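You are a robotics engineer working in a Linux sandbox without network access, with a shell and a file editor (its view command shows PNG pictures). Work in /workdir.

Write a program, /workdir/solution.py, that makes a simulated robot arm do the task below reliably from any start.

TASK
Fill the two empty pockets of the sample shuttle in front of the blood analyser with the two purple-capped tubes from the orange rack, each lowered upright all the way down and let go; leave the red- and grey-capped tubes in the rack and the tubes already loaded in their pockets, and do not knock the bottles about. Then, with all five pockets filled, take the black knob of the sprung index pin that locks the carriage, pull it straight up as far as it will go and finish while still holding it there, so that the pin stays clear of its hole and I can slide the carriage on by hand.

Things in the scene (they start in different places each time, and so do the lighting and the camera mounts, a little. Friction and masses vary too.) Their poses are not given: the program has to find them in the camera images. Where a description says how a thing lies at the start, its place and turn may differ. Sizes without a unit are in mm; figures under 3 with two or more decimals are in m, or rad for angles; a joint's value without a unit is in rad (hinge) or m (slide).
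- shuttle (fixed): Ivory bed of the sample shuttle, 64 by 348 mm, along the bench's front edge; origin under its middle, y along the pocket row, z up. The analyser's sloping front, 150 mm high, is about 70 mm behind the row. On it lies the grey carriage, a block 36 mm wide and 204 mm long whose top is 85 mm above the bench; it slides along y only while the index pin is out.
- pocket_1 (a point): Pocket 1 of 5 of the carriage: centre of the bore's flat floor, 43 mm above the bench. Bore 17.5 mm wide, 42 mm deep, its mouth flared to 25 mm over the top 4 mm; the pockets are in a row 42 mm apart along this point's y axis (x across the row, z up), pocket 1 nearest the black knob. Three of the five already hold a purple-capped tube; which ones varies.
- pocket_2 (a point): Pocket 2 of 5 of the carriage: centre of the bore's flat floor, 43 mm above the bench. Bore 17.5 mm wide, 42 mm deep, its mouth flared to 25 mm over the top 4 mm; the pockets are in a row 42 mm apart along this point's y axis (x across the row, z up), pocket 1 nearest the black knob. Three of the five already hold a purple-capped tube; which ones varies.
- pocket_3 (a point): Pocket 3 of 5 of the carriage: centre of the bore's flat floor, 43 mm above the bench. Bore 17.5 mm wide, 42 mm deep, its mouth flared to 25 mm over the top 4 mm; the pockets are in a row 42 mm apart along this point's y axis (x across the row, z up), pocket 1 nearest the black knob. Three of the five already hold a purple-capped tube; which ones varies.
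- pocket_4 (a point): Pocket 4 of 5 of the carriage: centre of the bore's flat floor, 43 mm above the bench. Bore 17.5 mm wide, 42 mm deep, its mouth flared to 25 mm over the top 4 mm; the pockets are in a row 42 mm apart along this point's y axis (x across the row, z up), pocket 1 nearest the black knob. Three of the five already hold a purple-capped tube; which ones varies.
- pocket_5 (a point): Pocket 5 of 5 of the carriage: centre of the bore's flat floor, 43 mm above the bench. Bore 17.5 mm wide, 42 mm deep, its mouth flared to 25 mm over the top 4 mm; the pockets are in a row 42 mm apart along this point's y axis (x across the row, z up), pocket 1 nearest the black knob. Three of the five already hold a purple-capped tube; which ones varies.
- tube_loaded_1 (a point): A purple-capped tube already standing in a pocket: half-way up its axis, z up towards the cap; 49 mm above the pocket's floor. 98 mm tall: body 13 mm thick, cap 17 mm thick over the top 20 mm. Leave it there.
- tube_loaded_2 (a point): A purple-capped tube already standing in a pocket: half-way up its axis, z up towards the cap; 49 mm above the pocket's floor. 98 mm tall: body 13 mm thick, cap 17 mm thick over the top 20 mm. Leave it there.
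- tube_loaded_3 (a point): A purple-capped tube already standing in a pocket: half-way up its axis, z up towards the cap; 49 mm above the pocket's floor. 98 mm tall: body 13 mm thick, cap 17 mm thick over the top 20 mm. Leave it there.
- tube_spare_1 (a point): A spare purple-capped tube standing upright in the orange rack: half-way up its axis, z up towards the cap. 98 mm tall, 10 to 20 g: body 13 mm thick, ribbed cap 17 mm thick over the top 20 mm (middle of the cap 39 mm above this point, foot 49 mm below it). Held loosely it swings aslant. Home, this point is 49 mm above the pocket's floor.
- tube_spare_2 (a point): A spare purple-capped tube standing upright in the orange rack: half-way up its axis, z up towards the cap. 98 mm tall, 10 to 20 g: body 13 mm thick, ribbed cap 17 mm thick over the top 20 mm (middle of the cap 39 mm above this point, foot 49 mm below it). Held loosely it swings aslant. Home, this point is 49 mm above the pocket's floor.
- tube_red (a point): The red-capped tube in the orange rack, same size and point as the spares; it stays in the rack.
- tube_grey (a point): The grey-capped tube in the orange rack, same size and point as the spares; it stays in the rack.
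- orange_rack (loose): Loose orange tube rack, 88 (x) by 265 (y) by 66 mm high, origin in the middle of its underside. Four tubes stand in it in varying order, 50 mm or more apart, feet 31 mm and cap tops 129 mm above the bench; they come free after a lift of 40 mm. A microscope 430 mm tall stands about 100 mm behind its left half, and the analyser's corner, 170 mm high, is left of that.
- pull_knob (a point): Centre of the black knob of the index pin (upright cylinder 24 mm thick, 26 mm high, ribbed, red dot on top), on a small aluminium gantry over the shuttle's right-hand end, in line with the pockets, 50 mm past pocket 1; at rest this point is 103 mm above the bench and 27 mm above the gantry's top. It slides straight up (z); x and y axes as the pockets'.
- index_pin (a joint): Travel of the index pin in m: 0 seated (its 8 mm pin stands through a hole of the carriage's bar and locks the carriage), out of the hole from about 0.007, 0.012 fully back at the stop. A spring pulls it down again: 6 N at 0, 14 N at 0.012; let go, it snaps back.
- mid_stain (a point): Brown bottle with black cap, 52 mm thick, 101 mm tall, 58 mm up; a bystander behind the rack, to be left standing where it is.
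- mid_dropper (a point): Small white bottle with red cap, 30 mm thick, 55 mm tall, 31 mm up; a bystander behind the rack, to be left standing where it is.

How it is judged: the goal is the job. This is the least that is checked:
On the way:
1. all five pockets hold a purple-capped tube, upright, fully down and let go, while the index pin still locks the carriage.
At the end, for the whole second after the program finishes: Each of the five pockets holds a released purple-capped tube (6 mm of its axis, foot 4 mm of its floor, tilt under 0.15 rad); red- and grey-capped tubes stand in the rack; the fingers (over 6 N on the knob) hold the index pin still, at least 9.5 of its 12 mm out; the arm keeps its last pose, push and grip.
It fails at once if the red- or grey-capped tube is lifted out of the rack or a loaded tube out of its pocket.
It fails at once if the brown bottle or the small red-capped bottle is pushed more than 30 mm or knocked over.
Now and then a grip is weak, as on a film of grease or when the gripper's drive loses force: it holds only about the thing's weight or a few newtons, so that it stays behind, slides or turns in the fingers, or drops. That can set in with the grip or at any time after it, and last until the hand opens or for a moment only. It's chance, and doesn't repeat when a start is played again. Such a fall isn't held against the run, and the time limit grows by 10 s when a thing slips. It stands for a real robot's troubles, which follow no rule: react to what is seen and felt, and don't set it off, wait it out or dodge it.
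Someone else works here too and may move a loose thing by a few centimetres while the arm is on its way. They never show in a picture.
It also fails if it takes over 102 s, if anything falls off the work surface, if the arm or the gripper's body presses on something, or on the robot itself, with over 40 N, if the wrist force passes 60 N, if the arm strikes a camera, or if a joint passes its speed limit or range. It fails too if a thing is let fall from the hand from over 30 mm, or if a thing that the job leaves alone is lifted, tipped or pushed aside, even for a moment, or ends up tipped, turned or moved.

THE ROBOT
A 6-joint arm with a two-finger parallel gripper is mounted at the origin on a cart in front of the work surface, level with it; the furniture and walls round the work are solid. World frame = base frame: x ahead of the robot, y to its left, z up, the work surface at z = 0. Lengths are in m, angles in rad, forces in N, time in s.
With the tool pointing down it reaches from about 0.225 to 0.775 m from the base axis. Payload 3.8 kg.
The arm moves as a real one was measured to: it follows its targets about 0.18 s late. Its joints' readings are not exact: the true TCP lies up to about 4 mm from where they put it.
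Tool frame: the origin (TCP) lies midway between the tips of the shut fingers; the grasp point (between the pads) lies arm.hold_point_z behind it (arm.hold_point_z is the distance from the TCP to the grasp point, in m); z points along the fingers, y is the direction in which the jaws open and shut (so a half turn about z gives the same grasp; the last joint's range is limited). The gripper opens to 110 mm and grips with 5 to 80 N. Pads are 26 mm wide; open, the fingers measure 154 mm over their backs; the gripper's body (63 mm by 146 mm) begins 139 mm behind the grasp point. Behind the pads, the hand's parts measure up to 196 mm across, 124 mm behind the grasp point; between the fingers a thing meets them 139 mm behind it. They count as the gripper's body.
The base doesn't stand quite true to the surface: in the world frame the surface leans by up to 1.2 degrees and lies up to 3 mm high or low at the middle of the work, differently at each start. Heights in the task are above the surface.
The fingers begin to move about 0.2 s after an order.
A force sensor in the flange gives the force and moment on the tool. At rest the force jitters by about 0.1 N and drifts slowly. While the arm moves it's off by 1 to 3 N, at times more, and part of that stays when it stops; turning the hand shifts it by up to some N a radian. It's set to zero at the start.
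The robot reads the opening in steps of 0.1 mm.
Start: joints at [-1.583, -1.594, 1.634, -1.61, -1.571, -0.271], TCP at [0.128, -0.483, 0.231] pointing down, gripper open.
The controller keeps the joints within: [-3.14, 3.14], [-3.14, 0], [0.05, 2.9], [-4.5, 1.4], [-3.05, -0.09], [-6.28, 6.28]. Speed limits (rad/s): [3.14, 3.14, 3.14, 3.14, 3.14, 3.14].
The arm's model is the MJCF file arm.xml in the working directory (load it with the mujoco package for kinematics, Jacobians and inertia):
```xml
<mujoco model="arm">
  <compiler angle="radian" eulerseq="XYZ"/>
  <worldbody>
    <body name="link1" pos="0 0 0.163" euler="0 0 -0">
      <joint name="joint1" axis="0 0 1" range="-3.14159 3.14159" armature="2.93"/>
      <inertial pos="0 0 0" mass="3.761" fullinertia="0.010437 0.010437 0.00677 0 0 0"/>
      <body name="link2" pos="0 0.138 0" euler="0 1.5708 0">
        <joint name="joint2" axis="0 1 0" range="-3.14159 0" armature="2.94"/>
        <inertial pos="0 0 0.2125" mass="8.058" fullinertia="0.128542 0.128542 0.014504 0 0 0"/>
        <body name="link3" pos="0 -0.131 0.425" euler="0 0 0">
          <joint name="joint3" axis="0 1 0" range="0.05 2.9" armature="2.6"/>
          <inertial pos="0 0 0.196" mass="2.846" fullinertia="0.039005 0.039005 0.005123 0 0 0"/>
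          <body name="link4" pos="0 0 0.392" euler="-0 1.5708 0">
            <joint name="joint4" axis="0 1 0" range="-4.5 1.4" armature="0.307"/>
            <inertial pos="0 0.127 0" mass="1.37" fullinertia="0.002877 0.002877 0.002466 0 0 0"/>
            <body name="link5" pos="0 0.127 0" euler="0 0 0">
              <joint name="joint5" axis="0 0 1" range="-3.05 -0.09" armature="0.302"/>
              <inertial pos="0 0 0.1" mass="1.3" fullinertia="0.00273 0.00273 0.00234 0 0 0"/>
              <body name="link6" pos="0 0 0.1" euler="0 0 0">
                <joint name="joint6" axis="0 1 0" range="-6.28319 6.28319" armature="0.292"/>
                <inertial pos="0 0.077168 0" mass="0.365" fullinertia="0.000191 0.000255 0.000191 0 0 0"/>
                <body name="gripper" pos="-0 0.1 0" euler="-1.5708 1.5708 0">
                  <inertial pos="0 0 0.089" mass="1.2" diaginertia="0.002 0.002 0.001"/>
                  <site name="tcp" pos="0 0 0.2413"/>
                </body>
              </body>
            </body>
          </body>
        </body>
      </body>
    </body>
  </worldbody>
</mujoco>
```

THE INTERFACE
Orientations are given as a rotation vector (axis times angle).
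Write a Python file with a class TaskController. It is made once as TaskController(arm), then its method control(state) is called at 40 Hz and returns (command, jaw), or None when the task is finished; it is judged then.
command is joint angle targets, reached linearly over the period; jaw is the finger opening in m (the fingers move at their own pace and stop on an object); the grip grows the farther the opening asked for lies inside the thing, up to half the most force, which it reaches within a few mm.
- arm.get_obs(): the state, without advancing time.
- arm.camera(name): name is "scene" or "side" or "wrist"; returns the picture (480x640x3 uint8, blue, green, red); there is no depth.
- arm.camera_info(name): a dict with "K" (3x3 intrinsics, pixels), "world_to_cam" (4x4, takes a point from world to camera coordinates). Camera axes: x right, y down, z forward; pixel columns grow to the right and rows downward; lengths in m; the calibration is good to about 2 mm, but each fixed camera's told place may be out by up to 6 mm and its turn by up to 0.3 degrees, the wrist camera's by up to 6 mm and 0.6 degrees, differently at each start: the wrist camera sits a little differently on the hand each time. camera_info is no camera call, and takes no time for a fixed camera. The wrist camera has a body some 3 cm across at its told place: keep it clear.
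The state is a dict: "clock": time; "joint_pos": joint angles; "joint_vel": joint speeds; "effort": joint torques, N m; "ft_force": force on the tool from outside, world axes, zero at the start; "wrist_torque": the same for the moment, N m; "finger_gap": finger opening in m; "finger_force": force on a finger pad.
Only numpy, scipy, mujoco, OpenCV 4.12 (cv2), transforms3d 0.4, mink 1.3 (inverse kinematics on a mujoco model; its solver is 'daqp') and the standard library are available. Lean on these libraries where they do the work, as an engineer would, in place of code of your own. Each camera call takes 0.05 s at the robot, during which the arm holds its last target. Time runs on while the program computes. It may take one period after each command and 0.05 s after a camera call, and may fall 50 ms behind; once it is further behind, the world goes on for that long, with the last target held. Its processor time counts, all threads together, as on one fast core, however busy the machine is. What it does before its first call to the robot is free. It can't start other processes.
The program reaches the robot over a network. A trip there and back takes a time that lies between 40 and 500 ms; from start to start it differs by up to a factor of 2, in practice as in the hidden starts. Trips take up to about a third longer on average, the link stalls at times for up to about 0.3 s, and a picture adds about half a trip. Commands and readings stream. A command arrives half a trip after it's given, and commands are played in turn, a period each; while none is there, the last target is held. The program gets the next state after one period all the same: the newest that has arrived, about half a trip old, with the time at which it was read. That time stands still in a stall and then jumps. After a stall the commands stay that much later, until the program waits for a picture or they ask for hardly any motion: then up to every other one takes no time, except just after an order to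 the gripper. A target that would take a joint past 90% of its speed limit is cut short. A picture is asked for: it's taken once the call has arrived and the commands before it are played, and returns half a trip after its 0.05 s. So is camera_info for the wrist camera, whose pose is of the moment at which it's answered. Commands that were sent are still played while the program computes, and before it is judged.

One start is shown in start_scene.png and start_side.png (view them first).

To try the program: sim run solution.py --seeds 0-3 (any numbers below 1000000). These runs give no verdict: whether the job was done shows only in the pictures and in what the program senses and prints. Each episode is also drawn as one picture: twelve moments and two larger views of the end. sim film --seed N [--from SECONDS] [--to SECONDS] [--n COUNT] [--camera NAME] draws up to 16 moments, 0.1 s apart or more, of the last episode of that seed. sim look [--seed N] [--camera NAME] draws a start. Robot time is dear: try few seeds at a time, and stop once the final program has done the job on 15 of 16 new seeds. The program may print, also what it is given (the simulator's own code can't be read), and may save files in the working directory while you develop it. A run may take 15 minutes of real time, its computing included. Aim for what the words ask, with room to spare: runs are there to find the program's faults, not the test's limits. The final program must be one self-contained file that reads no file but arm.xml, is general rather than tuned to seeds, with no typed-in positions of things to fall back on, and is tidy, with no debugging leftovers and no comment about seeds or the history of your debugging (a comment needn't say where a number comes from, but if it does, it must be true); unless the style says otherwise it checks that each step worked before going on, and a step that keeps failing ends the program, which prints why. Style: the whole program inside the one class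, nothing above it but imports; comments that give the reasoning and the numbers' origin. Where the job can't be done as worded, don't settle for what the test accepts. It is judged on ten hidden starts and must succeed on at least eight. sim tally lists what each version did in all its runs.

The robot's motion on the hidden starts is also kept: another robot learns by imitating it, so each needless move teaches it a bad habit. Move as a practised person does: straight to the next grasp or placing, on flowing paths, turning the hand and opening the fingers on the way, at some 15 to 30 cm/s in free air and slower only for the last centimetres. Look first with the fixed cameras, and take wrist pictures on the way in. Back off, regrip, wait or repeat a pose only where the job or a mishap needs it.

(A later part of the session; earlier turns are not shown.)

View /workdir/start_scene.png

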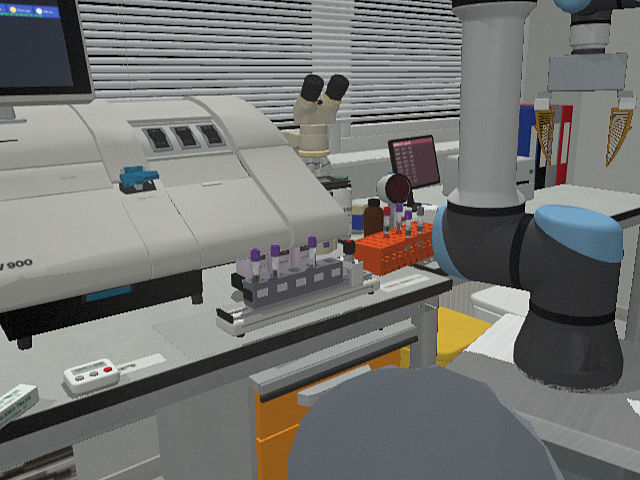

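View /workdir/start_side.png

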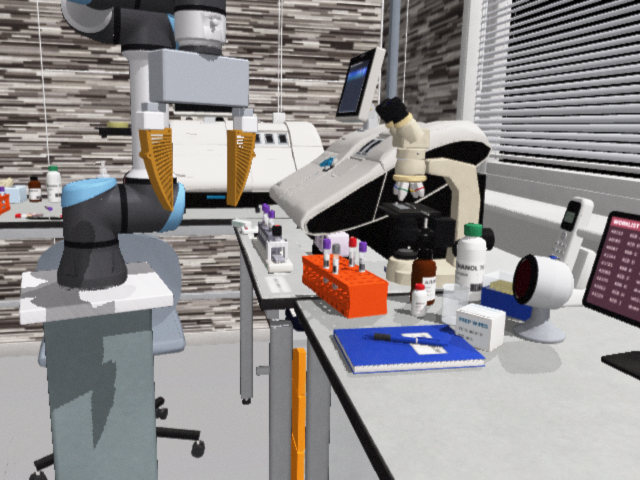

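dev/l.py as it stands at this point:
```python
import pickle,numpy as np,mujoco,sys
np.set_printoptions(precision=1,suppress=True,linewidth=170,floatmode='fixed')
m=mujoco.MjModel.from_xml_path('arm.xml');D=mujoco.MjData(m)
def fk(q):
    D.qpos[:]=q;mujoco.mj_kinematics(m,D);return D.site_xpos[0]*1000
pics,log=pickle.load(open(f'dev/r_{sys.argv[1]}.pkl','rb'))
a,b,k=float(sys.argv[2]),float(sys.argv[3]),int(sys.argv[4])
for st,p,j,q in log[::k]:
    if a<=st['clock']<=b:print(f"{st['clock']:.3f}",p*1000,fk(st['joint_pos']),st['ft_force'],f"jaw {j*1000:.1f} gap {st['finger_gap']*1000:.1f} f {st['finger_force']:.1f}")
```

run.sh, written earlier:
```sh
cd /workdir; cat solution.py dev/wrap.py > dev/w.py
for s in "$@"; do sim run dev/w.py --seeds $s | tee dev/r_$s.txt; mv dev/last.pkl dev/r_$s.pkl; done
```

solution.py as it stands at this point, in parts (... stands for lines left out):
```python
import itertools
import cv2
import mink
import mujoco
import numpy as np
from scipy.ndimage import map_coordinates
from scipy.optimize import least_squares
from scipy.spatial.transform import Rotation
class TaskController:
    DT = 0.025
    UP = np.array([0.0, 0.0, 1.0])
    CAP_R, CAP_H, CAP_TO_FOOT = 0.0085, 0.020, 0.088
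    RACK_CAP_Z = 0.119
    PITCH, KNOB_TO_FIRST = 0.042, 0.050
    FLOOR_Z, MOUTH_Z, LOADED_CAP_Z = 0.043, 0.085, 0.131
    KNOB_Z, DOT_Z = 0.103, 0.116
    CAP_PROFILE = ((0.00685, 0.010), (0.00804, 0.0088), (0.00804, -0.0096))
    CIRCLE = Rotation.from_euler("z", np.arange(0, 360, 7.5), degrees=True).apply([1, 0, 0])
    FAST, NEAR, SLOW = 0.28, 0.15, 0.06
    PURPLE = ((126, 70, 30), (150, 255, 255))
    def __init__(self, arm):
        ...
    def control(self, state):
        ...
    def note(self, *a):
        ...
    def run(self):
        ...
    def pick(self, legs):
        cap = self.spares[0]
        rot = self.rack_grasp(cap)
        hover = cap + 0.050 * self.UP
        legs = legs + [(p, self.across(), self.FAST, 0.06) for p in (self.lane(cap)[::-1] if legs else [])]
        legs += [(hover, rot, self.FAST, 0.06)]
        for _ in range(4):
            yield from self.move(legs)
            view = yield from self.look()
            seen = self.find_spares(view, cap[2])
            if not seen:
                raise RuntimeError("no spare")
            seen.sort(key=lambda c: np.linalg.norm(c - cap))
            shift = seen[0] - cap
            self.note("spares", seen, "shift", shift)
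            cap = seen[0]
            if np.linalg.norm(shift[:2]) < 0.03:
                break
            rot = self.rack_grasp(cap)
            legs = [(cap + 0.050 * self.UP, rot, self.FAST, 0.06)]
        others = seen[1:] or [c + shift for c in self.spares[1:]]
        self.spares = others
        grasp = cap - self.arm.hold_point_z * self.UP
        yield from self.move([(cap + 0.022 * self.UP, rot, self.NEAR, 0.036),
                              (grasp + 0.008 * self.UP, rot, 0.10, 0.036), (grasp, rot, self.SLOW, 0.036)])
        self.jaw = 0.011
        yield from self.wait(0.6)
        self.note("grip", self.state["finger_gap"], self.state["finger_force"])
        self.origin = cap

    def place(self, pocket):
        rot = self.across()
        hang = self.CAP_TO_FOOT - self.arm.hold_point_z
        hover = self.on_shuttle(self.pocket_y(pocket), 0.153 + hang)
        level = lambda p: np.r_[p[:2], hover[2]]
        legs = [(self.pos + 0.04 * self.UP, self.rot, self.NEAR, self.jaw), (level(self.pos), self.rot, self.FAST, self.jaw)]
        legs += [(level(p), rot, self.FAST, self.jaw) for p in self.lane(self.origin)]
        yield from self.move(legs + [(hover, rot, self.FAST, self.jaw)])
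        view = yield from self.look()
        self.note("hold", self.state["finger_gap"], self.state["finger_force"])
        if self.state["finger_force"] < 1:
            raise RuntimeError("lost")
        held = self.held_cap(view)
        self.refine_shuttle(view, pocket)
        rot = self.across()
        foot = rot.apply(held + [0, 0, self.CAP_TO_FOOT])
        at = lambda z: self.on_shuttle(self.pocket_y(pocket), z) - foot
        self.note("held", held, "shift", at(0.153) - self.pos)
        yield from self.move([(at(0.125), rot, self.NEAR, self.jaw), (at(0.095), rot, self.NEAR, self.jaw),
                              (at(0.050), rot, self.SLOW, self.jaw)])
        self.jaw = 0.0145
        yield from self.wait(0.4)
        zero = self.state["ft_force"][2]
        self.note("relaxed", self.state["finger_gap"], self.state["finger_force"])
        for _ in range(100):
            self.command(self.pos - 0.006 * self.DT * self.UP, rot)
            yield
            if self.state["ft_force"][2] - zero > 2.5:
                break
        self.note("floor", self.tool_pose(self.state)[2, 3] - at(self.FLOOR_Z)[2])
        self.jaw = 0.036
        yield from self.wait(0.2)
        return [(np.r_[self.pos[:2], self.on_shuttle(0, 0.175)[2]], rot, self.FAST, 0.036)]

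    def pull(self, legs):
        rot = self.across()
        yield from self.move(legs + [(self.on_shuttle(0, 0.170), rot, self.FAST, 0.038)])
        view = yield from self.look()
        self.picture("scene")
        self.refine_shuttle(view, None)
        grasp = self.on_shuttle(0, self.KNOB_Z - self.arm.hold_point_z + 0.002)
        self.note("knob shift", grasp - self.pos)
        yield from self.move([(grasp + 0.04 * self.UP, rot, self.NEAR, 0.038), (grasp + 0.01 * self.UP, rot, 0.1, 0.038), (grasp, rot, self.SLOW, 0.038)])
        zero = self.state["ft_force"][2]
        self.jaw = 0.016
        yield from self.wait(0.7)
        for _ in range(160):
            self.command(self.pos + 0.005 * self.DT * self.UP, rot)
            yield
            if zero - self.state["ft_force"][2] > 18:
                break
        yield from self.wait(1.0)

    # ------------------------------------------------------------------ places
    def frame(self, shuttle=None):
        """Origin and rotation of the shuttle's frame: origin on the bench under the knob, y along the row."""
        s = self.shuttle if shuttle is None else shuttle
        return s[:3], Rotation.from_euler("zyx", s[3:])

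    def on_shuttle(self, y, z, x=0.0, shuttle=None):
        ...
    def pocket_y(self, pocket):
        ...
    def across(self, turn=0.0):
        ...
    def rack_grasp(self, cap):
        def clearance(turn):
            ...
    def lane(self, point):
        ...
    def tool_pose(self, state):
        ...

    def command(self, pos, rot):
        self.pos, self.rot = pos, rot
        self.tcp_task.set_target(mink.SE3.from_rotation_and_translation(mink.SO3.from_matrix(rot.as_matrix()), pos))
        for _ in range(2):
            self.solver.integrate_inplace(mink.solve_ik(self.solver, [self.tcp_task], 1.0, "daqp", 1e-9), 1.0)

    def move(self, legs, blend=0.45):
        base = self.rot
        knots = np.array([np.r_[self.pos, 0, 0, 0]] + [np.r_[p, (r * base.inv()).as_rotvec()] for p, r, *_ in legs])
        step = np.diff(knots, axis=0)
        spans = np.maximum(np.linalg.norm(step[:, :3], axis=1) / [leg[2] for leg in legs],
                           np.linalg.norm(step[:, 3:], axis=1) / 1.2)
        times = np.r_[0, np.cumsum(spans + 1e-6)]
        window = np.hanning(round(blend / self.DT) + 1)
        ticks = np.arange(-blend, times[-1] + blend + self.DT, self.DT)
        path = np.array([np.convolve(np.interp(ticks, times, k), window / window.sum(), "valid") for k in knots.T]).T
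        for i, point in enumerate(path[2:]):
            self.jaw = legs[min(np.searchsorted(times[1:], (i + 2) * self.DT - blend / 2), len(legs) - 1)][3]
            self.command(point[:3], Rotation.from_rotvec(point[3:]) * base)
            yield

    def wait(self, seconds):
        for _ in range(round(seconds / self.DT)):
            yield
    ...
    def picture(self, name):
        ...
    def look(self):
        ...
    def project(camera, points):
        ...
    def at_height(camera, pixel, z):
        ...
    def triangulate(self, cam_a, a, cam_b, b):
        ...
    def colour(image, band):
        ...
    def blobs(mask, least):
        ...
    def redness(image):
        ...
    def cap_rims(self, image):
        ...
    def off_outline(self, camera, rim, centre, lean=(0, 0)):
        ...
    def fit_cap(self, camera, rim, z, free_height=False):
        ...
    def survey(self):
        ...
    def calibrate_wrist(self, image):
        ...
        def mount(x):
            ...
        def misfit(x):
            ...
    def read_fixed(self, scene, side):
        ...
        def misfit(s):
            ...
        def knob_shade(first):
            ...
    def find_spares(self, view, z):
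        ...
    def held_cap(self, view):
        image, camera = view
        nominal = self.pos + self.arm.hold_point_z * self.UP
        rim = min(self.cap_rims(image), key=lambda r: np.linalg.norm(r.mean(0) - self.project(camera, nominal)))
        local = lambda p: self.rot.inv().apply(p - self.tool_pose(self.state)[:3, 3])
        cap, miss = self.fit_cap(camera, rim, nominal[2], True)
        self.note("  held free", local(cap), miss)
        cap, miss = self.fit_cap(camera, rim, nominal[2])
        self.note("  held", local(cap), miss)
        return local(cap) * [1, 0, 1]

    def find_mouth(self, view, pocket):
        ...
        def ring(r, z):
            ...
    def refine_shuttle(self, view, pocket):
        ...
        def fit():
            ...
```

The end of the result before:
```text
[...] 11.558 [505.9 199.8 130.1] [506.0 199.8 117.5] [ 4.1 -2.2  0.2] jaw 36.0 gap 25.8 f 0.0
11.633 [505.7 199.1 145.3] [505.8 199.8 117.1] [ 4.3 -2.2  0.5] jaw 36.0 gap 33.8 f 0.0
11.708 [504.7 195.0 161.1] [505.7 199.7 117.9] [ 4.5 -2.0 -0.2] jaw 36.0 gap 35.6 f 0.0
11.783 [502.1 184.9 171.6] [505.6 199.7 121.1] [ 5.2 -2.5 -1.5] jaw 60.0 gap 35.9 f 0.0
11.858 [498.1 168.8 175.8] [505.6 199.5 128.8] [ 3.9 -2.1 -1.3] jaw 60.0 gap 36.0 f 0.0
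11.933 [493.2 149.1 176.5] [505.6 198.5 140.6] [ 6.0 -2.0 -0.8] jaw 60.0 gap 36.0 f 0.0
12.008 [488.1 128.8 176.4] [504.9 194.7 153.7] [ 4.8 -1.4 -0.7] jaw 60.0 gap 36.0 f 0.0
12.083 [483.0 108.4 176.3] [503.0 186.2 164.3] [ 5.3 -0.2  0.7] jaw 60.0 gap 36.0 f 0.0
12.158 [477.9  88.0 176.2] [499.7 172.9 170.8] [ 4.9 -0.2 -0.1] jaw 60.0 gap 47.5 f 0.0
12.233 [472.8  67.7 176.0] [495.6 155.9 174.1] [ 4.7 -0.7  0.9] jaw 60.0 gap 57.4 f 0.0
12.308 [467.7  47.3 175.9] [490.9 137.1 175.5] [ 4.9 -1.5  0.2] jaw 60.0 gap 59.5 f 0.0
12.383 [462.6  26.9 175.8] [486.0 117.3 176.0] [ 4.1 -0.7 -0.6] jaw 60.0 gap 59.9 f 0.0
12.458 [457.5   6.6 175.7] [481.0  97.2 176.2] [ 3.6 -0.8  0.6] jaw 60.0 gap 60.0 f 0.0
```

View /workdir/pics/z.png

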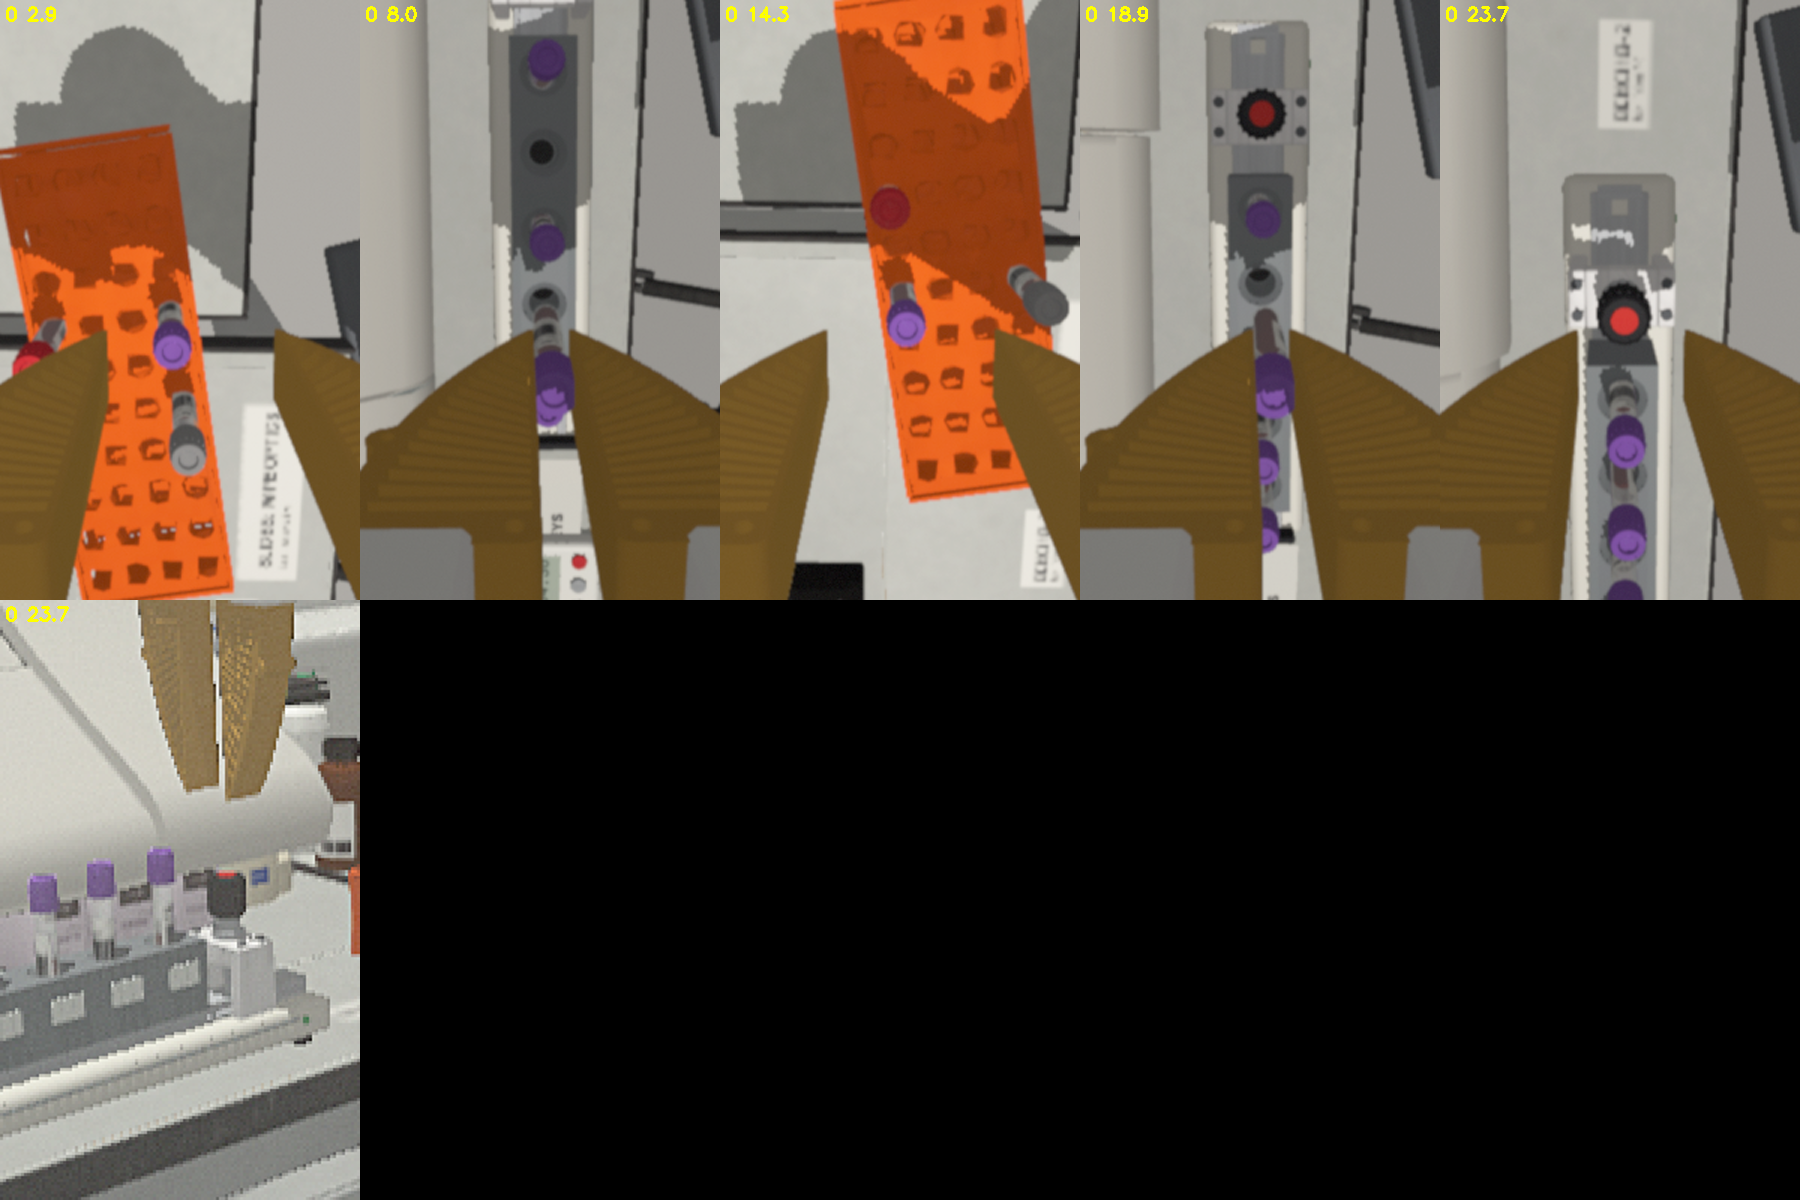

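```bash
cd /workdir; python dev/l.py 0 24.5 32 4
```

View /workdir/pics/film_13_0.png

```text
24.550 [464.4  26.8 117.7] [464.3  26.6 157.6] [ 4.9 -2.0  1.0] jaw 38.0 gap 37.9 f 0.0
24.650 [464.4  26.8 107.8] [464.4  26.7 145.4] [ 3.7 -1.8  0.7] jaw 38.0 gap 37.9 f 0.0
24.750 [464.4  26.8  99.2] [464.5  26.7 132.8] [ 3.8 -2.3 -0.2] jaw 38.0 gap 37.9 f 0.0
24.850 [464.4  26.8  92.9] [464.5  26.8 121.3] [ 4.7 -2.1 -0.2] jaw 38.0 gap 37.9 f 0.0
24.950 [464.4  26.8  89.7] [464.5  26.8 111.0] [ 4.7 -2.0 -0.2] jaw 38.0 gap 37.9 f 0.0
25.050 [464.4  26.8  88.9] [464.4  26.8 102.4] [ 4.7 -2.0 -0.1] jaw 38.0 gap 37.9 f 0.0
25.150 [464.4  26.8  88.8] [464.4  26.8  95.9] [ 4.3 -2.3 -0.1] jaw 38.0 gap 37.9 f 0.0
25.250 [464.4  26.8  88.8] [464.4  26.8  91.8] [ 5.0 -2.9  0.2] jaw 16.0 gap 37.9 f 0.0
25.350 [464.4  26.8  88.8] [464.3  26.9  89.9] [ 3.9 -2.0  0.2] jaw 16.0 gap 37.9 f 0.0
25.450 [464.4  26.8  88.8] [464.4  26.8  89.2] [ 4.7 -1.9  0.5] jaw 16.0 gap 37.9 f 0.0
25.550 [464.4  26.8  88.8] [464.4  26.8  88.9] [ 4.4 -2.4  0.5] jaw 16.0 gap 33.2 f 0.0
25.650 [464.4  26.8  88.8] [464.3  26.9  88.8] [ 3.0 -1.8  2.1] jaw 16.0 gap 21.0 f 40.0
25.750 [464.4  26.8  88.8] [464.3  26.9  88.8] [ 2.8 -2.0  2.3] jaw 16.0 gap 21.0 f 40.0
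25.850 [464.4  26.8  88.8] [464.3  26.9  88.8] [ 2.7 -1.8  2.2] jaw 16.0 gap 21.0 f 40.0
25.950 [464.4  26.8  89.3] [464.3  26.9  88.8] [ 2.7 -1.5  2.4] jaw 16.0 gap 21.0 f 40.0
26.050 [464.4  26.8  89.8] [464.3  26.9  88.8] [ 2.8 -1.7  2.4] jaw 16.0 gap 21.0 f 40.0
26.150 [464.4  26.8  90.3] [464.3  26.9  88.9] [ 3.3 -1.9  0.3] jaw 16.0 gap 21.0 f 40.0
26.250 [464.4  26.8  90.8] [464.2  26.9  89.0] [ 5.4 -1.5 -4.5] jaw 16.0 gap 21.0 f 40.0
26.350 [464.4  26.8  91.3] [464.1  27.0  89.3] [ 6.0 -1.8 -6.2] jaw 16.0 gap 21.0 f 40.0
26.450 [464.4  26.8  91.8] [464.1  27.0  89.7] [ 5.9 -1.8 -6.7] jaw 16.0 gap 21.0 f 40.0
26.550 [464.4  26.8  92.3] [464.1  27.0  90.2] [ 6.0 -2.1 -7.5] jaw 16.0 gap 21.0 f 40.0
26.650 [464.4  26.8  92.8] [464.1  27.0  90.7] [ 6.2 -1.9 -7.5] jaw 16.0 gap 21.0 f 40.0
26.750 [464.4  26.8  93.3] [464.1  27.0  91.2] [ 6.3 -2.0 -8.0] jaw 16.0 gap 21.0 f 40.0
26.850 [464.4  26.8  93.8] [464.1  27.0  91.7] [ 5.8 -1.8 -8.2] jaw 16.0 gap 21.0 f 40.0
26.917 [464.4  26.8  94.3] [464.1  27.0  92.0] [ 6.5 -1.9 -8.6] jaw 16.0 gap 21.0 f 40.0
26.917 [464.4  26.8  94.8] [464.1  27.0  92.0] [ 6.5 -1.9 -8.6] jaw 16.0 gap 21.0 f 40.0
27.150 [464.4  26.8  95.3] [464.1  27.0  93.0] [ 7.0 -1.9 -9.1] jaw 16.0 gap 21.0 f 40.0
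27.250 [464.4  26.8  95.8] [464.1  27.0  93.2] [ 7.5 -2.1 -9.7] jaw 16.0 gap 21.0 f 40.0
27.350 [464.4  26.8  96.3] [464.1  27.0  93.4] [ 7.5 -2.1 -9.9] jaw 16.0 gap 21.0 f 40.0
27.450 [464.4  26.8  96.8] [464.1  27.0  93.8] [ 7.1 -1.9 -9.7] jaw 16.0 gap 21.0 f 40.0
27.550 [464.4  26.8  97.3] [464.1  27.0  94.2] [  7.0  -1.7 -10.0] jaw 16.0 gap 21.0 f 40.0
27.650 [464.4  26.8  97.8] [464.1  27.0  94.7] [  7.3  -1.9 -10.3] jaw 16.0 gap 21.0 f 40.0
27.750 [464.4  26.8  98.3] [464.1  27.0  95.2] [  7.2  -2.0 -10.7] jaw 16.0 gap 21.0 f 40.0
27.850 [464.4  26.8  98.8] [464.1  27.0  95.6] [  7.0  -1.9 -11.0] jaw 16.0 gap 21.0 f 40.0
27.950 [464.4  26.8  99.3] [464.1  27.0  96.1] [  7.6  -2.3 -11.0] jaw 16.0 gap 21.0 f 40.0
28.050 [464.4  26.8  99.8] [464.1  27.0  96.6] [  7.5  -2.0 -11.3] jaw 16.0 gap 21.0 f 40.0
28.150 [464.4  26.8 100.3] [464.1  27.0  97.1] [  8.1  -2.1 -12.5] jaw 16.0 gap 21.0 f 40.0
28.250 [464.4  26.8 100.8] [464.1  27.0  97.6] [  8.0  -2.2 -12.6] jaw 16.0 gap 21.0 f 40.0
28.350 [464.4  26.8 101.3] [464.1  27.0  98.1] [  8.0  -2.2 -12.7] jaw 16.0 gap 21.0 f 40.0
28.450 [464.4  26.8 101.8] [464.1  27.0  98.5] [  8.1  -1.9 -12.9] jaw 16.0 gap 21.0 f 40.0
28.550 [464.4  26.8 102.3] [464.1  27.0  99.0] [  8.7  -2.1 -13.5] jaw 16.0 gap 21.0 f 40.0
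28.650 [464.4  26.8 102.8] [464.1  27.0  99.5] [  9.2  -2.4 -13.5] jaw 16.0 gap 21.0 f 40.0
28.750 [464.4  26.8 103.3] [464.1  27.0 100.0] [  8.4  -2.1 -14.0] jaw 16.0 gap 21.0 f 40.0
28.850 [464.4  26.8 103.8] [464.1  27.0 100.5] [  9.1  -2.0 -14.3] jaw 16.0 gap 21.0 f 40.0
28.950 [464.4  26.8 104.3] [464.1  27.0 101.0] [  9.1  -2.0 -14.5] jaw 16.0 gap 21.0 f 40.0
29.050 [464.4  26.8 104.7] [464.0  27.0 101.4] [  9.9  -1.7 -18.4] jaw 16.0 gap 21.0 f 40.0
29.150 [464.4  26.8 104.7] [463.9  27.1 101.6] [ 13.0  -2.2 -24.1] jaw 16.0 gap 21.0 f 40.0
29.250 [464.4  26.8 104.7] [463.9  27.2 101.8] [ 14.5  -1.9 -29.0] jaw 16.0 gap 21.0 f 40.0
29.350 [464.4  26.8 104.7] [463.8  27.2 102.1] [ 16.6  -2.1 -32.1] jaw 16.0 gap 21.0 f 40.0
29.450 [464.4  26.8 104.7] [463.7  27.3 102.4] [ 17.9  -2.0 -37.1] jaw 16.0 gap 21.0 f 40.0
29.550 [464.4  26.8 104.7] [463.7  27.3 102.6] [ 19.1  -2.2 -39.3] jaw 16.0 gap 21.0 f 40.0
29.650 [464.4  26.8 104.7] [463.7  27.3 102.6] [ 20.0  -2.3 -40.6] jaw 16.0 gap 21.0 f 40.0
29.750 [464.4  26.8 104.7] [463.7  27.3 102.6] [ 20.3  -2.1 -40.5] jaw 16.0 gap 21.0 f 40.0
29.850 [464.4  26.8 104.7] [463.7  27.3 102.6] [ 20.3  -2.0 -40.7] jaw 16.0 gap 21.0 f 40.0
29.950 [464.4  26.8 104.7] [463.7  27.3 102.6] [ 19.9  -2.4 -40.7] jaw 16.0 gap 21.0 f 40.0
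```

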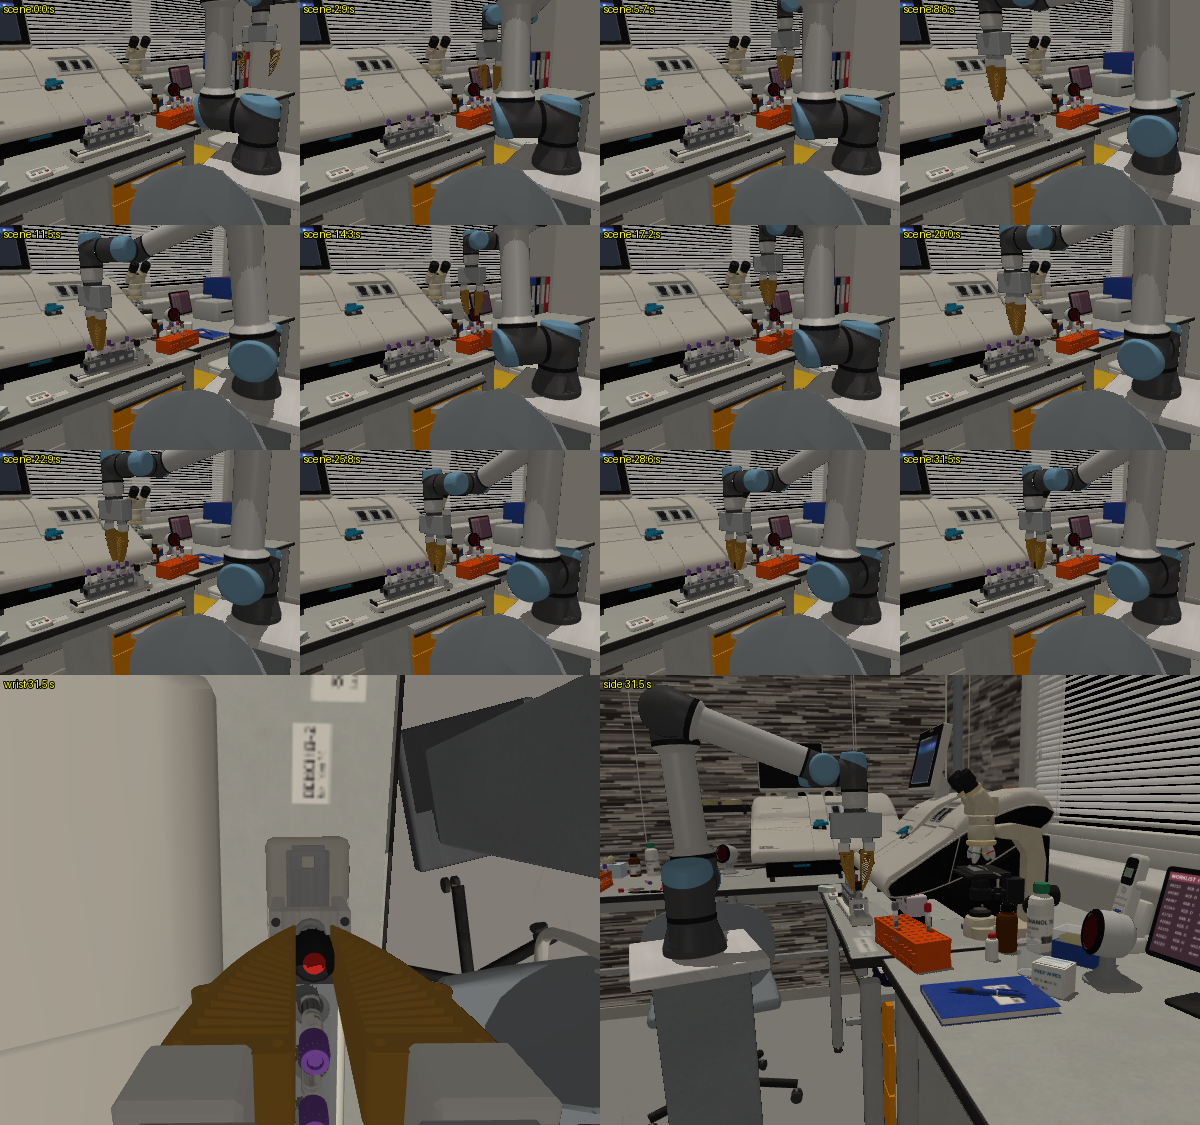

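```bash
cd /workdir; python - <<'E'
s=open('solution.py').read()
def cut(a,b,new):
    global s
    i=s.index(a);j=s.index(b,i) if b else len(s);s=s[:i]+new+s[j:]
s=s.replace("self.jaw = 0.011\n        yield from self.wait(0.6)","self.jaw = 0.0133\n        yield from self.wait(0.6)")
s=s.replace('''        self.note("hold", self''','''        self.picture("scene"); self.picture("side")
        self.note("hold", self''')
cut('        yield from self.move([(at(0.125)','        self.jaw = 0.036\n','''        forces = []

        def touched():
            forces.append(self.state["ft_force"][2])
            return len(forces) > 20 and np.mean(forces[-2:]) - np.median(forces[-20:]) > 3.5

        felt = yield from self.move([(at(0.125), rot, self.NEAR, self.jaw), (at(0.095), rot, self.NEAR, self.jaw),
                                     (at(0.070), rot, self.SLOW, self.jaw), (at(0.049), rot, self.SLOW, 0.0145),
                                     (at(0.037), rot, 0.010, 0.0145)], until=touched)
        self.note("floor", felt, self.tool_pose(self.state)[2, 3] - at(self.FLOOR_Z)[2])
''')
s=s.replace("def move(self, legs, blend=0.45):","def move(self, legs, blend=0.45, until=None):")
s=s.replace('''Rotation.from_rotvec(point[3:]) * base)
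            yield
''','''Rotation.from_rotvec(point[3:]) * base)
            yield
            if until and until():
                return True
        return False
''')
cut('        zero = self.state["ft_force"][2]\n        self.jaw = 0.016','    # ------------------------------------------------------------------ places','''        self.jaw = 0.016
        yield from self.wait(0.2)
        zero = self.state["ft_force"][2]
        yield from self.wait(0.3)
        yield from self.move([(grasp + 0.0141 * self.UP, rot, 0.025, 0.016)])
        yield from self.wait(0.5)
        self.note("pull", zero - self.state["ft_force"][2], self.state["finger_gap"], self.state["finger_force"])
        yield from self.wait(0.5)
        self.note("pull", zero - self.state["ft_force"][2], self.state["finger_gap"], self.state["finger_force"])

''')
s=s.replace("return local(cap) * [1, 0, 1]","return np.array([0, 0, -self.arm.hold_point_z])")
open('solution.py','w').write(s)
E
bash dev/run.sh 1 2 3 4 5 6 | grep -v -e loaded -e 'mount' -e held\ free
```

```text
seed 1: ran (28.17 s, 0.17 s of it while the program computed)
  peaks (forces smoothed over 0.04 s; joint_speed as a share of its limit): {'wrist_N': 23.39, 'joint_speed': 0.31}
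  printed:
    0.64 shuttle [ 0.4576 -0.0174 -0.0052 -0.2637  0.0006 -0.0021] [0 3 4] [21.] spares [[ 0.4419 -0.3369  0.1166] [ 0.5034 -0.3332  0.1166]] eye [[ 0.6696 -0.2305  0.4002] [ 0.635  -0.2798  0.4004]]
    2.80   cap [ 0.4414 -0.3335  0.113 ] 0.5633
    2.80 spares [[ 0.4413 -0.3339  0.1145]] shift [-0.0006  0.003  -0.0022]
    4.50 grip 0.0138 22.2317
    7.53 hold 0.0138 22.5795
    7.53   held [ 0.0004  0.     -0.0189] 1.7937
    7.53   fit [ 0.4539 -0.0127 -0.0002 -0.2757  0.0016  0.0005] res [-0.1  0.1  0.2 -0.  -0.  -0. ]
    7.53   mouth 1 [0.5 0. ] 1.7092
    7.53   mouth 2 [ 0.5  -0.25] 1.4035
    7.53   fit [ 0.453  -0.0125 -0.0001 -0.2752  0.008   0.0015] res [-0.1  0.   0.2 -0.   0.1 -0.1 -0.1 -0.  -0.1  0.2]
    7.53 held [ 0.      0.     -0.0189] shift [-0.002   0.0038  0.0052]
    10.44 floor True -0.0023
    13.39   cap [ 0.5025 -0.3292  0.1094] 0.5050
    13.39 spares [[ 0.5024 -0.3298  0.1114]] shift [-0.0005  0.0004 -0.003 ]
    15.09 grip 0.0136 11.7758
    18.02 hold 0.0136 12.0944
    18.02   held [ 0.0019  0.0001 -0.0189] 2.0191
    18.02   fit [ 0.4535 -0.0126  0.     -0.2758  0.0086  0.0021] res [-0.1 -0.1  0.1  0.1  0.1 -0.1 -0.1  0.1]
    18.02   mouth 1 [ 0.  -0.5] 1.5173
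    18.02   fit [ 0.4534 -0.0128  0.0002 -0.2758  0.009   0.0013] res [-0.1 -0.2  0.1  0.   0.1 -0.2 -0.1 -0.   0.   0.4]
    18.02 held [ 0.      0.     -0.0189] shift [ 0.     -0.0001  0.0003]
    21.27 floor False -0.0054
    22.88   fit [ 0.4538 -0.0143 -0.     -0.276   0.0093  0.0017] res [0. 0. 0. 0.]
    22.88 knob shift [-0.0003 -0.0014 -0.0841]
    26.27 pull 22.6426 0.0192 40.0005
    26.77 pull 22.6971 0.0192 40.0006
seed 1 drawn, picture: /workdir/pics/film_14_1.png
1 run
seed 2: ran (27.67 s, 0.17 s of it while the program computed)
  peaks (forces smoothed over 0.04 s; joint_speed as a share of its limit): {'wrist_N': 26.63, 'joint_speed': 0.31}
  printed:
    0.53 shuttle [ 0.4483  0.0215 -0.0052 -0.3028 -0.0039  0.0123] [0 3 4] [23.] spares [[ 0.4517 -0.3045  0.1153] [ 0.4577 -0.3554  0.1153]] eye [[ 0.6563 -0.2317  0.4035] [ 0.6217 -0.2821  0.4022]]
    2.73   cap [ 0.4608 -0.3598  0.1113] 0.3457
    2.73   cap [ 0.4559 -0.3098  0.1143] 0.1956
    2.73 spares [[ 0.4559 -0.3099  0.1147] [ 0.4607 -0.3599  0.1129]] shift [ 0.0042 -0.0054 -0.0006]
    4.43 grip 0.0138 22.4361
    7.47 hold 0.0138 22.5575
    7.47   held [-0.0003  0.0002 -0.0189] 2.0372
    7.47   fit [ 0.4516  0.0195 -0.0022 -0.3074 -0.003   0.0107] res [-0.   0.1  0.  -0.1]
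    7.47   mouth 1 [0.  1.5] 1.8503
    7.47   mouth 2 [-0.25  1.25] 1.8369
    7.47   fit [ 0.452   0.0207 -0.0003 -0.3086 -0.0056  0.0188] res [ 0.   0.1 -0.   0.1 -0.1 -0.5  0.1  0.2]
    7.47 held [ 0.      0.     -0.0189] shift [ 0.0045 -0.0012  0.0058]
    10.07 floor True -0.0001
    13.18   cap [ 0.4608 -0.3609  0.1142] 0.2151
    13.18 spares [[ 0.4609 -0.3608  0.1137]] shift [ 0.0002 -0.0009  0.0007]
    14.85 grip 0.0138 22.4362
    17.94 hold 0.0138 22.5571
    17.94   held [ 0.0006  0.0001 -0.0189] 1.9899
    17.94   fit [ 0.4526  0.0204 -0.0005 -0.3076 -0.0054  0.0189] res [ 0. -0. -0.  0.]
    17.94   mouth 1 [0.   0.25] 1.8729
    17.94   fit [ 0.4526  0.0206 -0.0002 -0.3075 -0.0059  0.0198] res [ 0.  -0.  -0.   0.1 -0.  -0.1]
    17.94 held [ 0.      0.     -0.0189] shift [0.0009 0.001  0.0002]
    20.77 floor True -0.0007
    22.43   fit [ 0.4528  0.0185 -0.0001 -0.309  -0.0056  0.0206] res [-0.   0.1  0.  -0. ]
    22.43 knob shift [ 0.0007 -0.0005 -0.0838]
    25.79 pull 25.7036 0.0210 39.9977
    26.29 pull 25.6249 0.0210 39.9977
seed 2 drawn, picture: /workdir/pics/film_15_2.png
1 run
seed 3: stopped at 24.78 s: the force at the wrist passed 60 N (24.78 s, 0.12 s of it while the program computed)
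  peaks (forces smoothed over 0.04 s; joint_speed as a share of its limit): {'wrist_N': 61.93, 'joint_speed': 0.32}
  printed:
    0.83 shuttle [ 0.4417 -0.0856 -0.0017 -0.2932  0.     -0.0001] [0 1 2] [ 23. 187. 194.] spares [[ 0.4263 -0.2992  0.116 ] [ 0.4668 -0.3692  0.116 ]] eye [[ 0.6532 -0.2269  0.4064] [ 0.6181 -0.2764  0.4052]]
    3.05   cap [ 0.4736 -0.3628  0.1059] 0.2962
    3.05   cap [ 0.4227 -0.3016  0.1147] 0.3387
    3.05 spares [[ 0.4227 -0.3018  0.1152] [ 0.4727 -0.363   0.11  ]] shift [-0.0036 -0.0025 -0.0008]
    4.75 grip 0.0138 21.5816
    7.78 hold 0.0138 22.5827
    7.78   held [-0.0008  0.0008 -0.0189] 2.3479
    7.78   fit [ 0.4373 -0.081  -0.0046 -0.2967  0.0002 -0.0018] res [-0.  -0.1  0.   0.1]
    7.78   mouth 3 [-1.   1.5] 1.2216
    7.78   mouth 4 [-1.25  2.  ] 0.8775
    7.78   fit [ 0.4379 -0.0794 -0.003  -0.3038 -0.008   0.007 ] res [ 0.1 -0.3 -0.3  0.5  0.1 -0.1  0.  -0.1]
    7.78 held [ 0.      0.     -0.0189] shift [-0.0028  0.0044  0.0006]
    10.52 floor True 0.0013
    13.68   cap [ 0.4724 -0.3644  0.1156] 0.3969
    13.68 spares [[ 0.4726 -0.3638  0.1133]] shift [-0.0002 -0.0008  0.0034]
    15.35 grip 0.0138 21.5893
    18.51 hold 0.0138 22.5889
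    18.51   held [ 0.0006  0.0004 -0.0189] 1.7580
    18.51   fit [ 0.4386 -0.0803 -0.0053 -0.2978 -0.0069  0.0063] res [ 0.1 -0.2 -0.1 -0.  -0.1  0.3]
    18.51   mouth 3 [-0.75  1.  ] 1.0267
    18.51   fit [ 0.4391 -0.0798 -0.0046 -0.3006 -0.0121  0.009 ] res [ 0.2 -0.3 -0.1  0.1 -0.3  0.6  0.2 -0.3]
    18.51 held [ 0.      0.     -0.0189] shift [ 0.0006 -0.     -0.001 ]
    21.36 floor True -0.0004
    23.32   fit [ 0.4408 -0.0821 -0.0043 -0.2963 -0.0126  0.011 ] res [ 0.1 -0.  -0.1  0.2 -0.1 -0.   0.  -0.1]
    23.32 knob shift [ 0.0026 -0.0017 -0.0836]
seed 3 drawn, picture: /workdir/pics/film_16_3.png
1 run
seed 4: ran (26.32 s, 0.18 s of it while the program computed)
  peaks (forces smoothed over 0.04 s; joint_speed as a share of its limit): {'wrist_N': 26.73, 'joint_speed': 0.34}
  printed:
    0.52 shuttle [ 0.4445 -0.0516  0.0036 -0.2845  0.001  -0.0035] [2 3 4] [138. 137.  41.] spares [[ 0.4025 -0.3779  0.1215] [ 0.4783 -0.3536  0.1215]] eye [[ 0.6651 -0.2235  0.4092] [ 0.6306 -0.2723  0.4096]]
    2.46   cap [ 0.405  -0.3771  0.1224] 0.2887
    2.46 spares [[ 0.405 -0.377  0.122]] shift [0.0026 0.0009 0.0006]
    3.97 grip 0.0148 5.6006
    7.02 hold 0.0138 22.5771
    7.02   held [-0.0001  0.0001 -0.0189] 2.0508
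    7.02   fit [ 0.4425 -0.0474  0.0036 -0.2972  0.0016 -0.0057] res [-0.   0.   0.  -0.1 -0.   0.1]
    7.02   mouth 0 [0.25 0.25] 1.5215
    7.02   mouth 1 [ 0.25 -0.25] 1.4410
    7.02   fit [ 0.4421 -0.0472  0.0034 -0.2972  0.0047 -0.0044] res [ 0.1  0.   0.  -0.1  0.   0.1 -0.1 -0.2 -0.1  0.3]
    7.02 held [ 0.      0.     -0.0189] shift [-0.0008  0.004  -0.0003]
    9.86 floor True -0.0023
    12.57   cap [ 0.4809 -0.3551  0.122 ] 0.1969
    12.57 spares [[ 0.4809 -0.3551  0.122 ]] shift [-0.0001 -0.0023  0.    ]
    14.25 grip 0.0138 22.4548
    16.94 hold 0.0138 22.5727
    16.94   held [ 0.0006  0.0001 -0.0189] 1.9707
    16.94   fit [ 0.4425 -0.0482  0.0034 -0.2972  0.0049 -0.004 ] res [0. 0.]
    16.94   mouth 0 [0. 0.] 1.6706
    16.94   fit [ 0.4425 -0.0482  0.0034 -0.2972  0.0049 -0.004 ] res [0. 0. 0. 0.]
    16.94 held [ 0.      0.     -0.0189] shift [ 0.     -0.0013 -0.    ]
    19.67 floor True -0.0014
    21.08   fit [ 0.4424 -0.0494  0.0033 -0.2972  0.0048 -0.0037] res [0. 0.]
    21.08 knob shift [-0.0005 -0.0016 -0.084 ]
    24.45 pull 25.3416 0.0210 40.0008
    24.95 pull 25.7107 0.0210 40.0008
seed 4 drawn, picture: /workdir/pics/film_17_4.png
1 run
seed 5: ran (29.7 s, 0.18 s of it while the program computed)
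  peaks (forces smoothed over 0.04 s; joint_speed as a share of its limit): {'wrist_N': 27.08, 'joint_speed': 0.3}
  printed:
    0.59 shuttle [ 0.448  -0.0216  0.0037 -0.2887 -0.0016  0.0053] [0 1 2] [ 16.  46. 197.] spares [[ 0.5042 -0.4004  0.1181] [ 0.5622 -0.3803  0.1181]] eye [[ 0.6622 -0.2269  0.4084] [ 0.6283 -0.2769  0.4067]]
    2.87   cap [ 0.5058 -0.4046  0.1097] 0.1788
    2.87 spares [[ 0.5056 -0.4054  0.1131]] shift [ 0.0014 -0.005  -0.005 ]
    4.59 grip 0.0138 22.2989
    8.27 hold 0.0138 22.5646
    8.27   held [-0.0006  0.0002 -0.0189] 2.1077
    8.27   fit [ 0.4425 -0.0214  0.0003 -0.3082 -0.0014  0.0038] res [-0.  -0.2  0.   0.2]
    8.27   mouth 3 [0.5 1.5] 1.6830
    8.27   mouth 4 [0.  1.5] 1.8258
    8.27   fit [ 0.4424 -0.0198  0.0015 -0.3086 -0.0005  0.014 ] res [ 0.  -0.2  0.1  0.5 -0.3 -0.3  0.2  0.1]
    8.27 held [ 0.      0.     -0.0189] shift [-0.0011 -0.0005 -0.0005]
    10.97 floor True -0.0004
    14.57   cap [ 0.5643 -0.3866  0.1123] 0.2808
    14.57 spares [[ 0.5643 -0.3866  0.1126]] shift [ 0.0007 -0.0013 -0.0005]
    16.27 grip 0.0138 22.3621
    19.85 hold 0.0138 22.5655
    19.85   held [-0.0001  0.0003 -0.0189] 1.9688
    19.85   fit [ 0.4428 -0.0206 -0.0006 -0.3081  0.0002  0.0136] res [ 0.  -0.2 -0.   0.1  0.   0.2]
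    19.85   mouth 3 [0.25 0.75] 1.6939
    19.85   fit [ 0.4429 -0.0201  0.     -0.3071  0.      0.0165] res [-0.  -0.3 -0.   0.2  0.1  0.4 -0.1 -0.3]
    19.85 held [ 0.      0.     -0.0189] shift [ 0.0003  0.0003 -0.0011]
    22.54 floor True -0.0004
    24.43   fit [ 0.4442 -0.0222  0.0001 -0.3086  0.0004  0.018 ] res [ 0.  -0.1 -0.   0.2  0.  -0.1]
    24.43 knob shift [ 0.0014 -0.0008 -0.0838]
    27.81 pull 26.0691 0.0210 40.0003
    28.31 pull 26.0827 0.0210 40.0003
seed 5 drawn, picture: /workdir/pics/film_18_5.png
1 run
seed 6: ran (27.06 s, 0.13 s of it while the program computed)
  peaks (forces smoothed over 0.04 s; joint_speed as a share of its limit): {'wrist_N': 28.32, 'joint_speed': 0.33}
  printed:
    0.57 shuttle [ 0.451  -0.0502  0.0056 -0.2789  0.0003 -0.0009] [0 1 3] [ 44. 180.] spares [[ 0.407  -0.3344  0.1219] [ 0.4682 -0.2822  0.1219]] eye [[ 0.6678 -0.2246  0.4112] [ 0.6332 -0.2739  0.4113]]
    2.60   cap [ 0.4058 -0.3377  0.1225] 0.2585
    2.60 spares [[ 0.4058 -0.3376  0.1223]] shift [-0.0012 -0.0032  0.0004]
    4.28 grip 0.0138 22.3800
    7.48 hold 0.0138 22.5870
    7.48   held [-0.0004  0.     -0.0189] 2.2108
    7.48   fit [ 0.4424 -0.0452  0.0017 -0.2847  0.0006 -0.004 ] res [-0.  -0.1  0.   0.1]
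    7.48   mouth 2 [1.   0.25] 1.9349
    7.48   mouth 4 [0.75 0.75] 1.6923
    7.48   fit [ 0.4412 -0.0441  0.0017 -0.2845  0.0097  0.004 ] res [ 0.1 -0.2  0.2  0.3 -0.3  0.1 -0.  -0.2]
    7.48 held [ 0.      0.     -0.0189] shift [-0.0073  0.005  -0.0035]
    10.01 floor True 0.0017
    12.95   cap [ 0.4663 -0.2865  0.1197] 0.3415
    12.95 spares [[ 0.4663 -0.2868  0.1207]] shift [-0.0007 -0.0014 -0.0015]
    14.65 grip 0.0138 22.3737
    17.45 hold 0.0138 22.5783
    17.45   held [ 0.0009  0.0002 -0.0189] 2.3352
    17.45   fit [ 0.4421 -0.0452  0.0023 -0.2862  0.0108  0.0037] res [-0.   0.2  0.  -0.2  0.   0.1]
    17.45   mouth 2 [0.25 0.5 ] 1.8592
    17.45   fit [ 0.4421 -0.0449  0.0027 -0.2852  0.0111  0.0059] res [-0.   0.1  0.  -0.2  0.1  0.2 -0.1 -0.2]
    17.45 held [ 0.      0.     -0.0189] shift [ 0.0006 -0.0009  0.0012]
    20.05 floor True -0.0003
    21.79   fit [ 0.4433 -0.0463  0.0029 -0.2854  0.0117  0.0067] res [ 0.   0.   0.   0.  -0.  -0.1]
    21.79 knob shift [ 0.0003 -0.001  -0.0837]
    25.17 pull 26.2286 0.0210 40.0036
    25.67 pull 26.1008 0.0210 40.0036
seed 6 drawn, picture: /workdir/pics/film_19_6.png
1 run
mv: cannot stat 'dev/last.pkl': No such file or directory
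```

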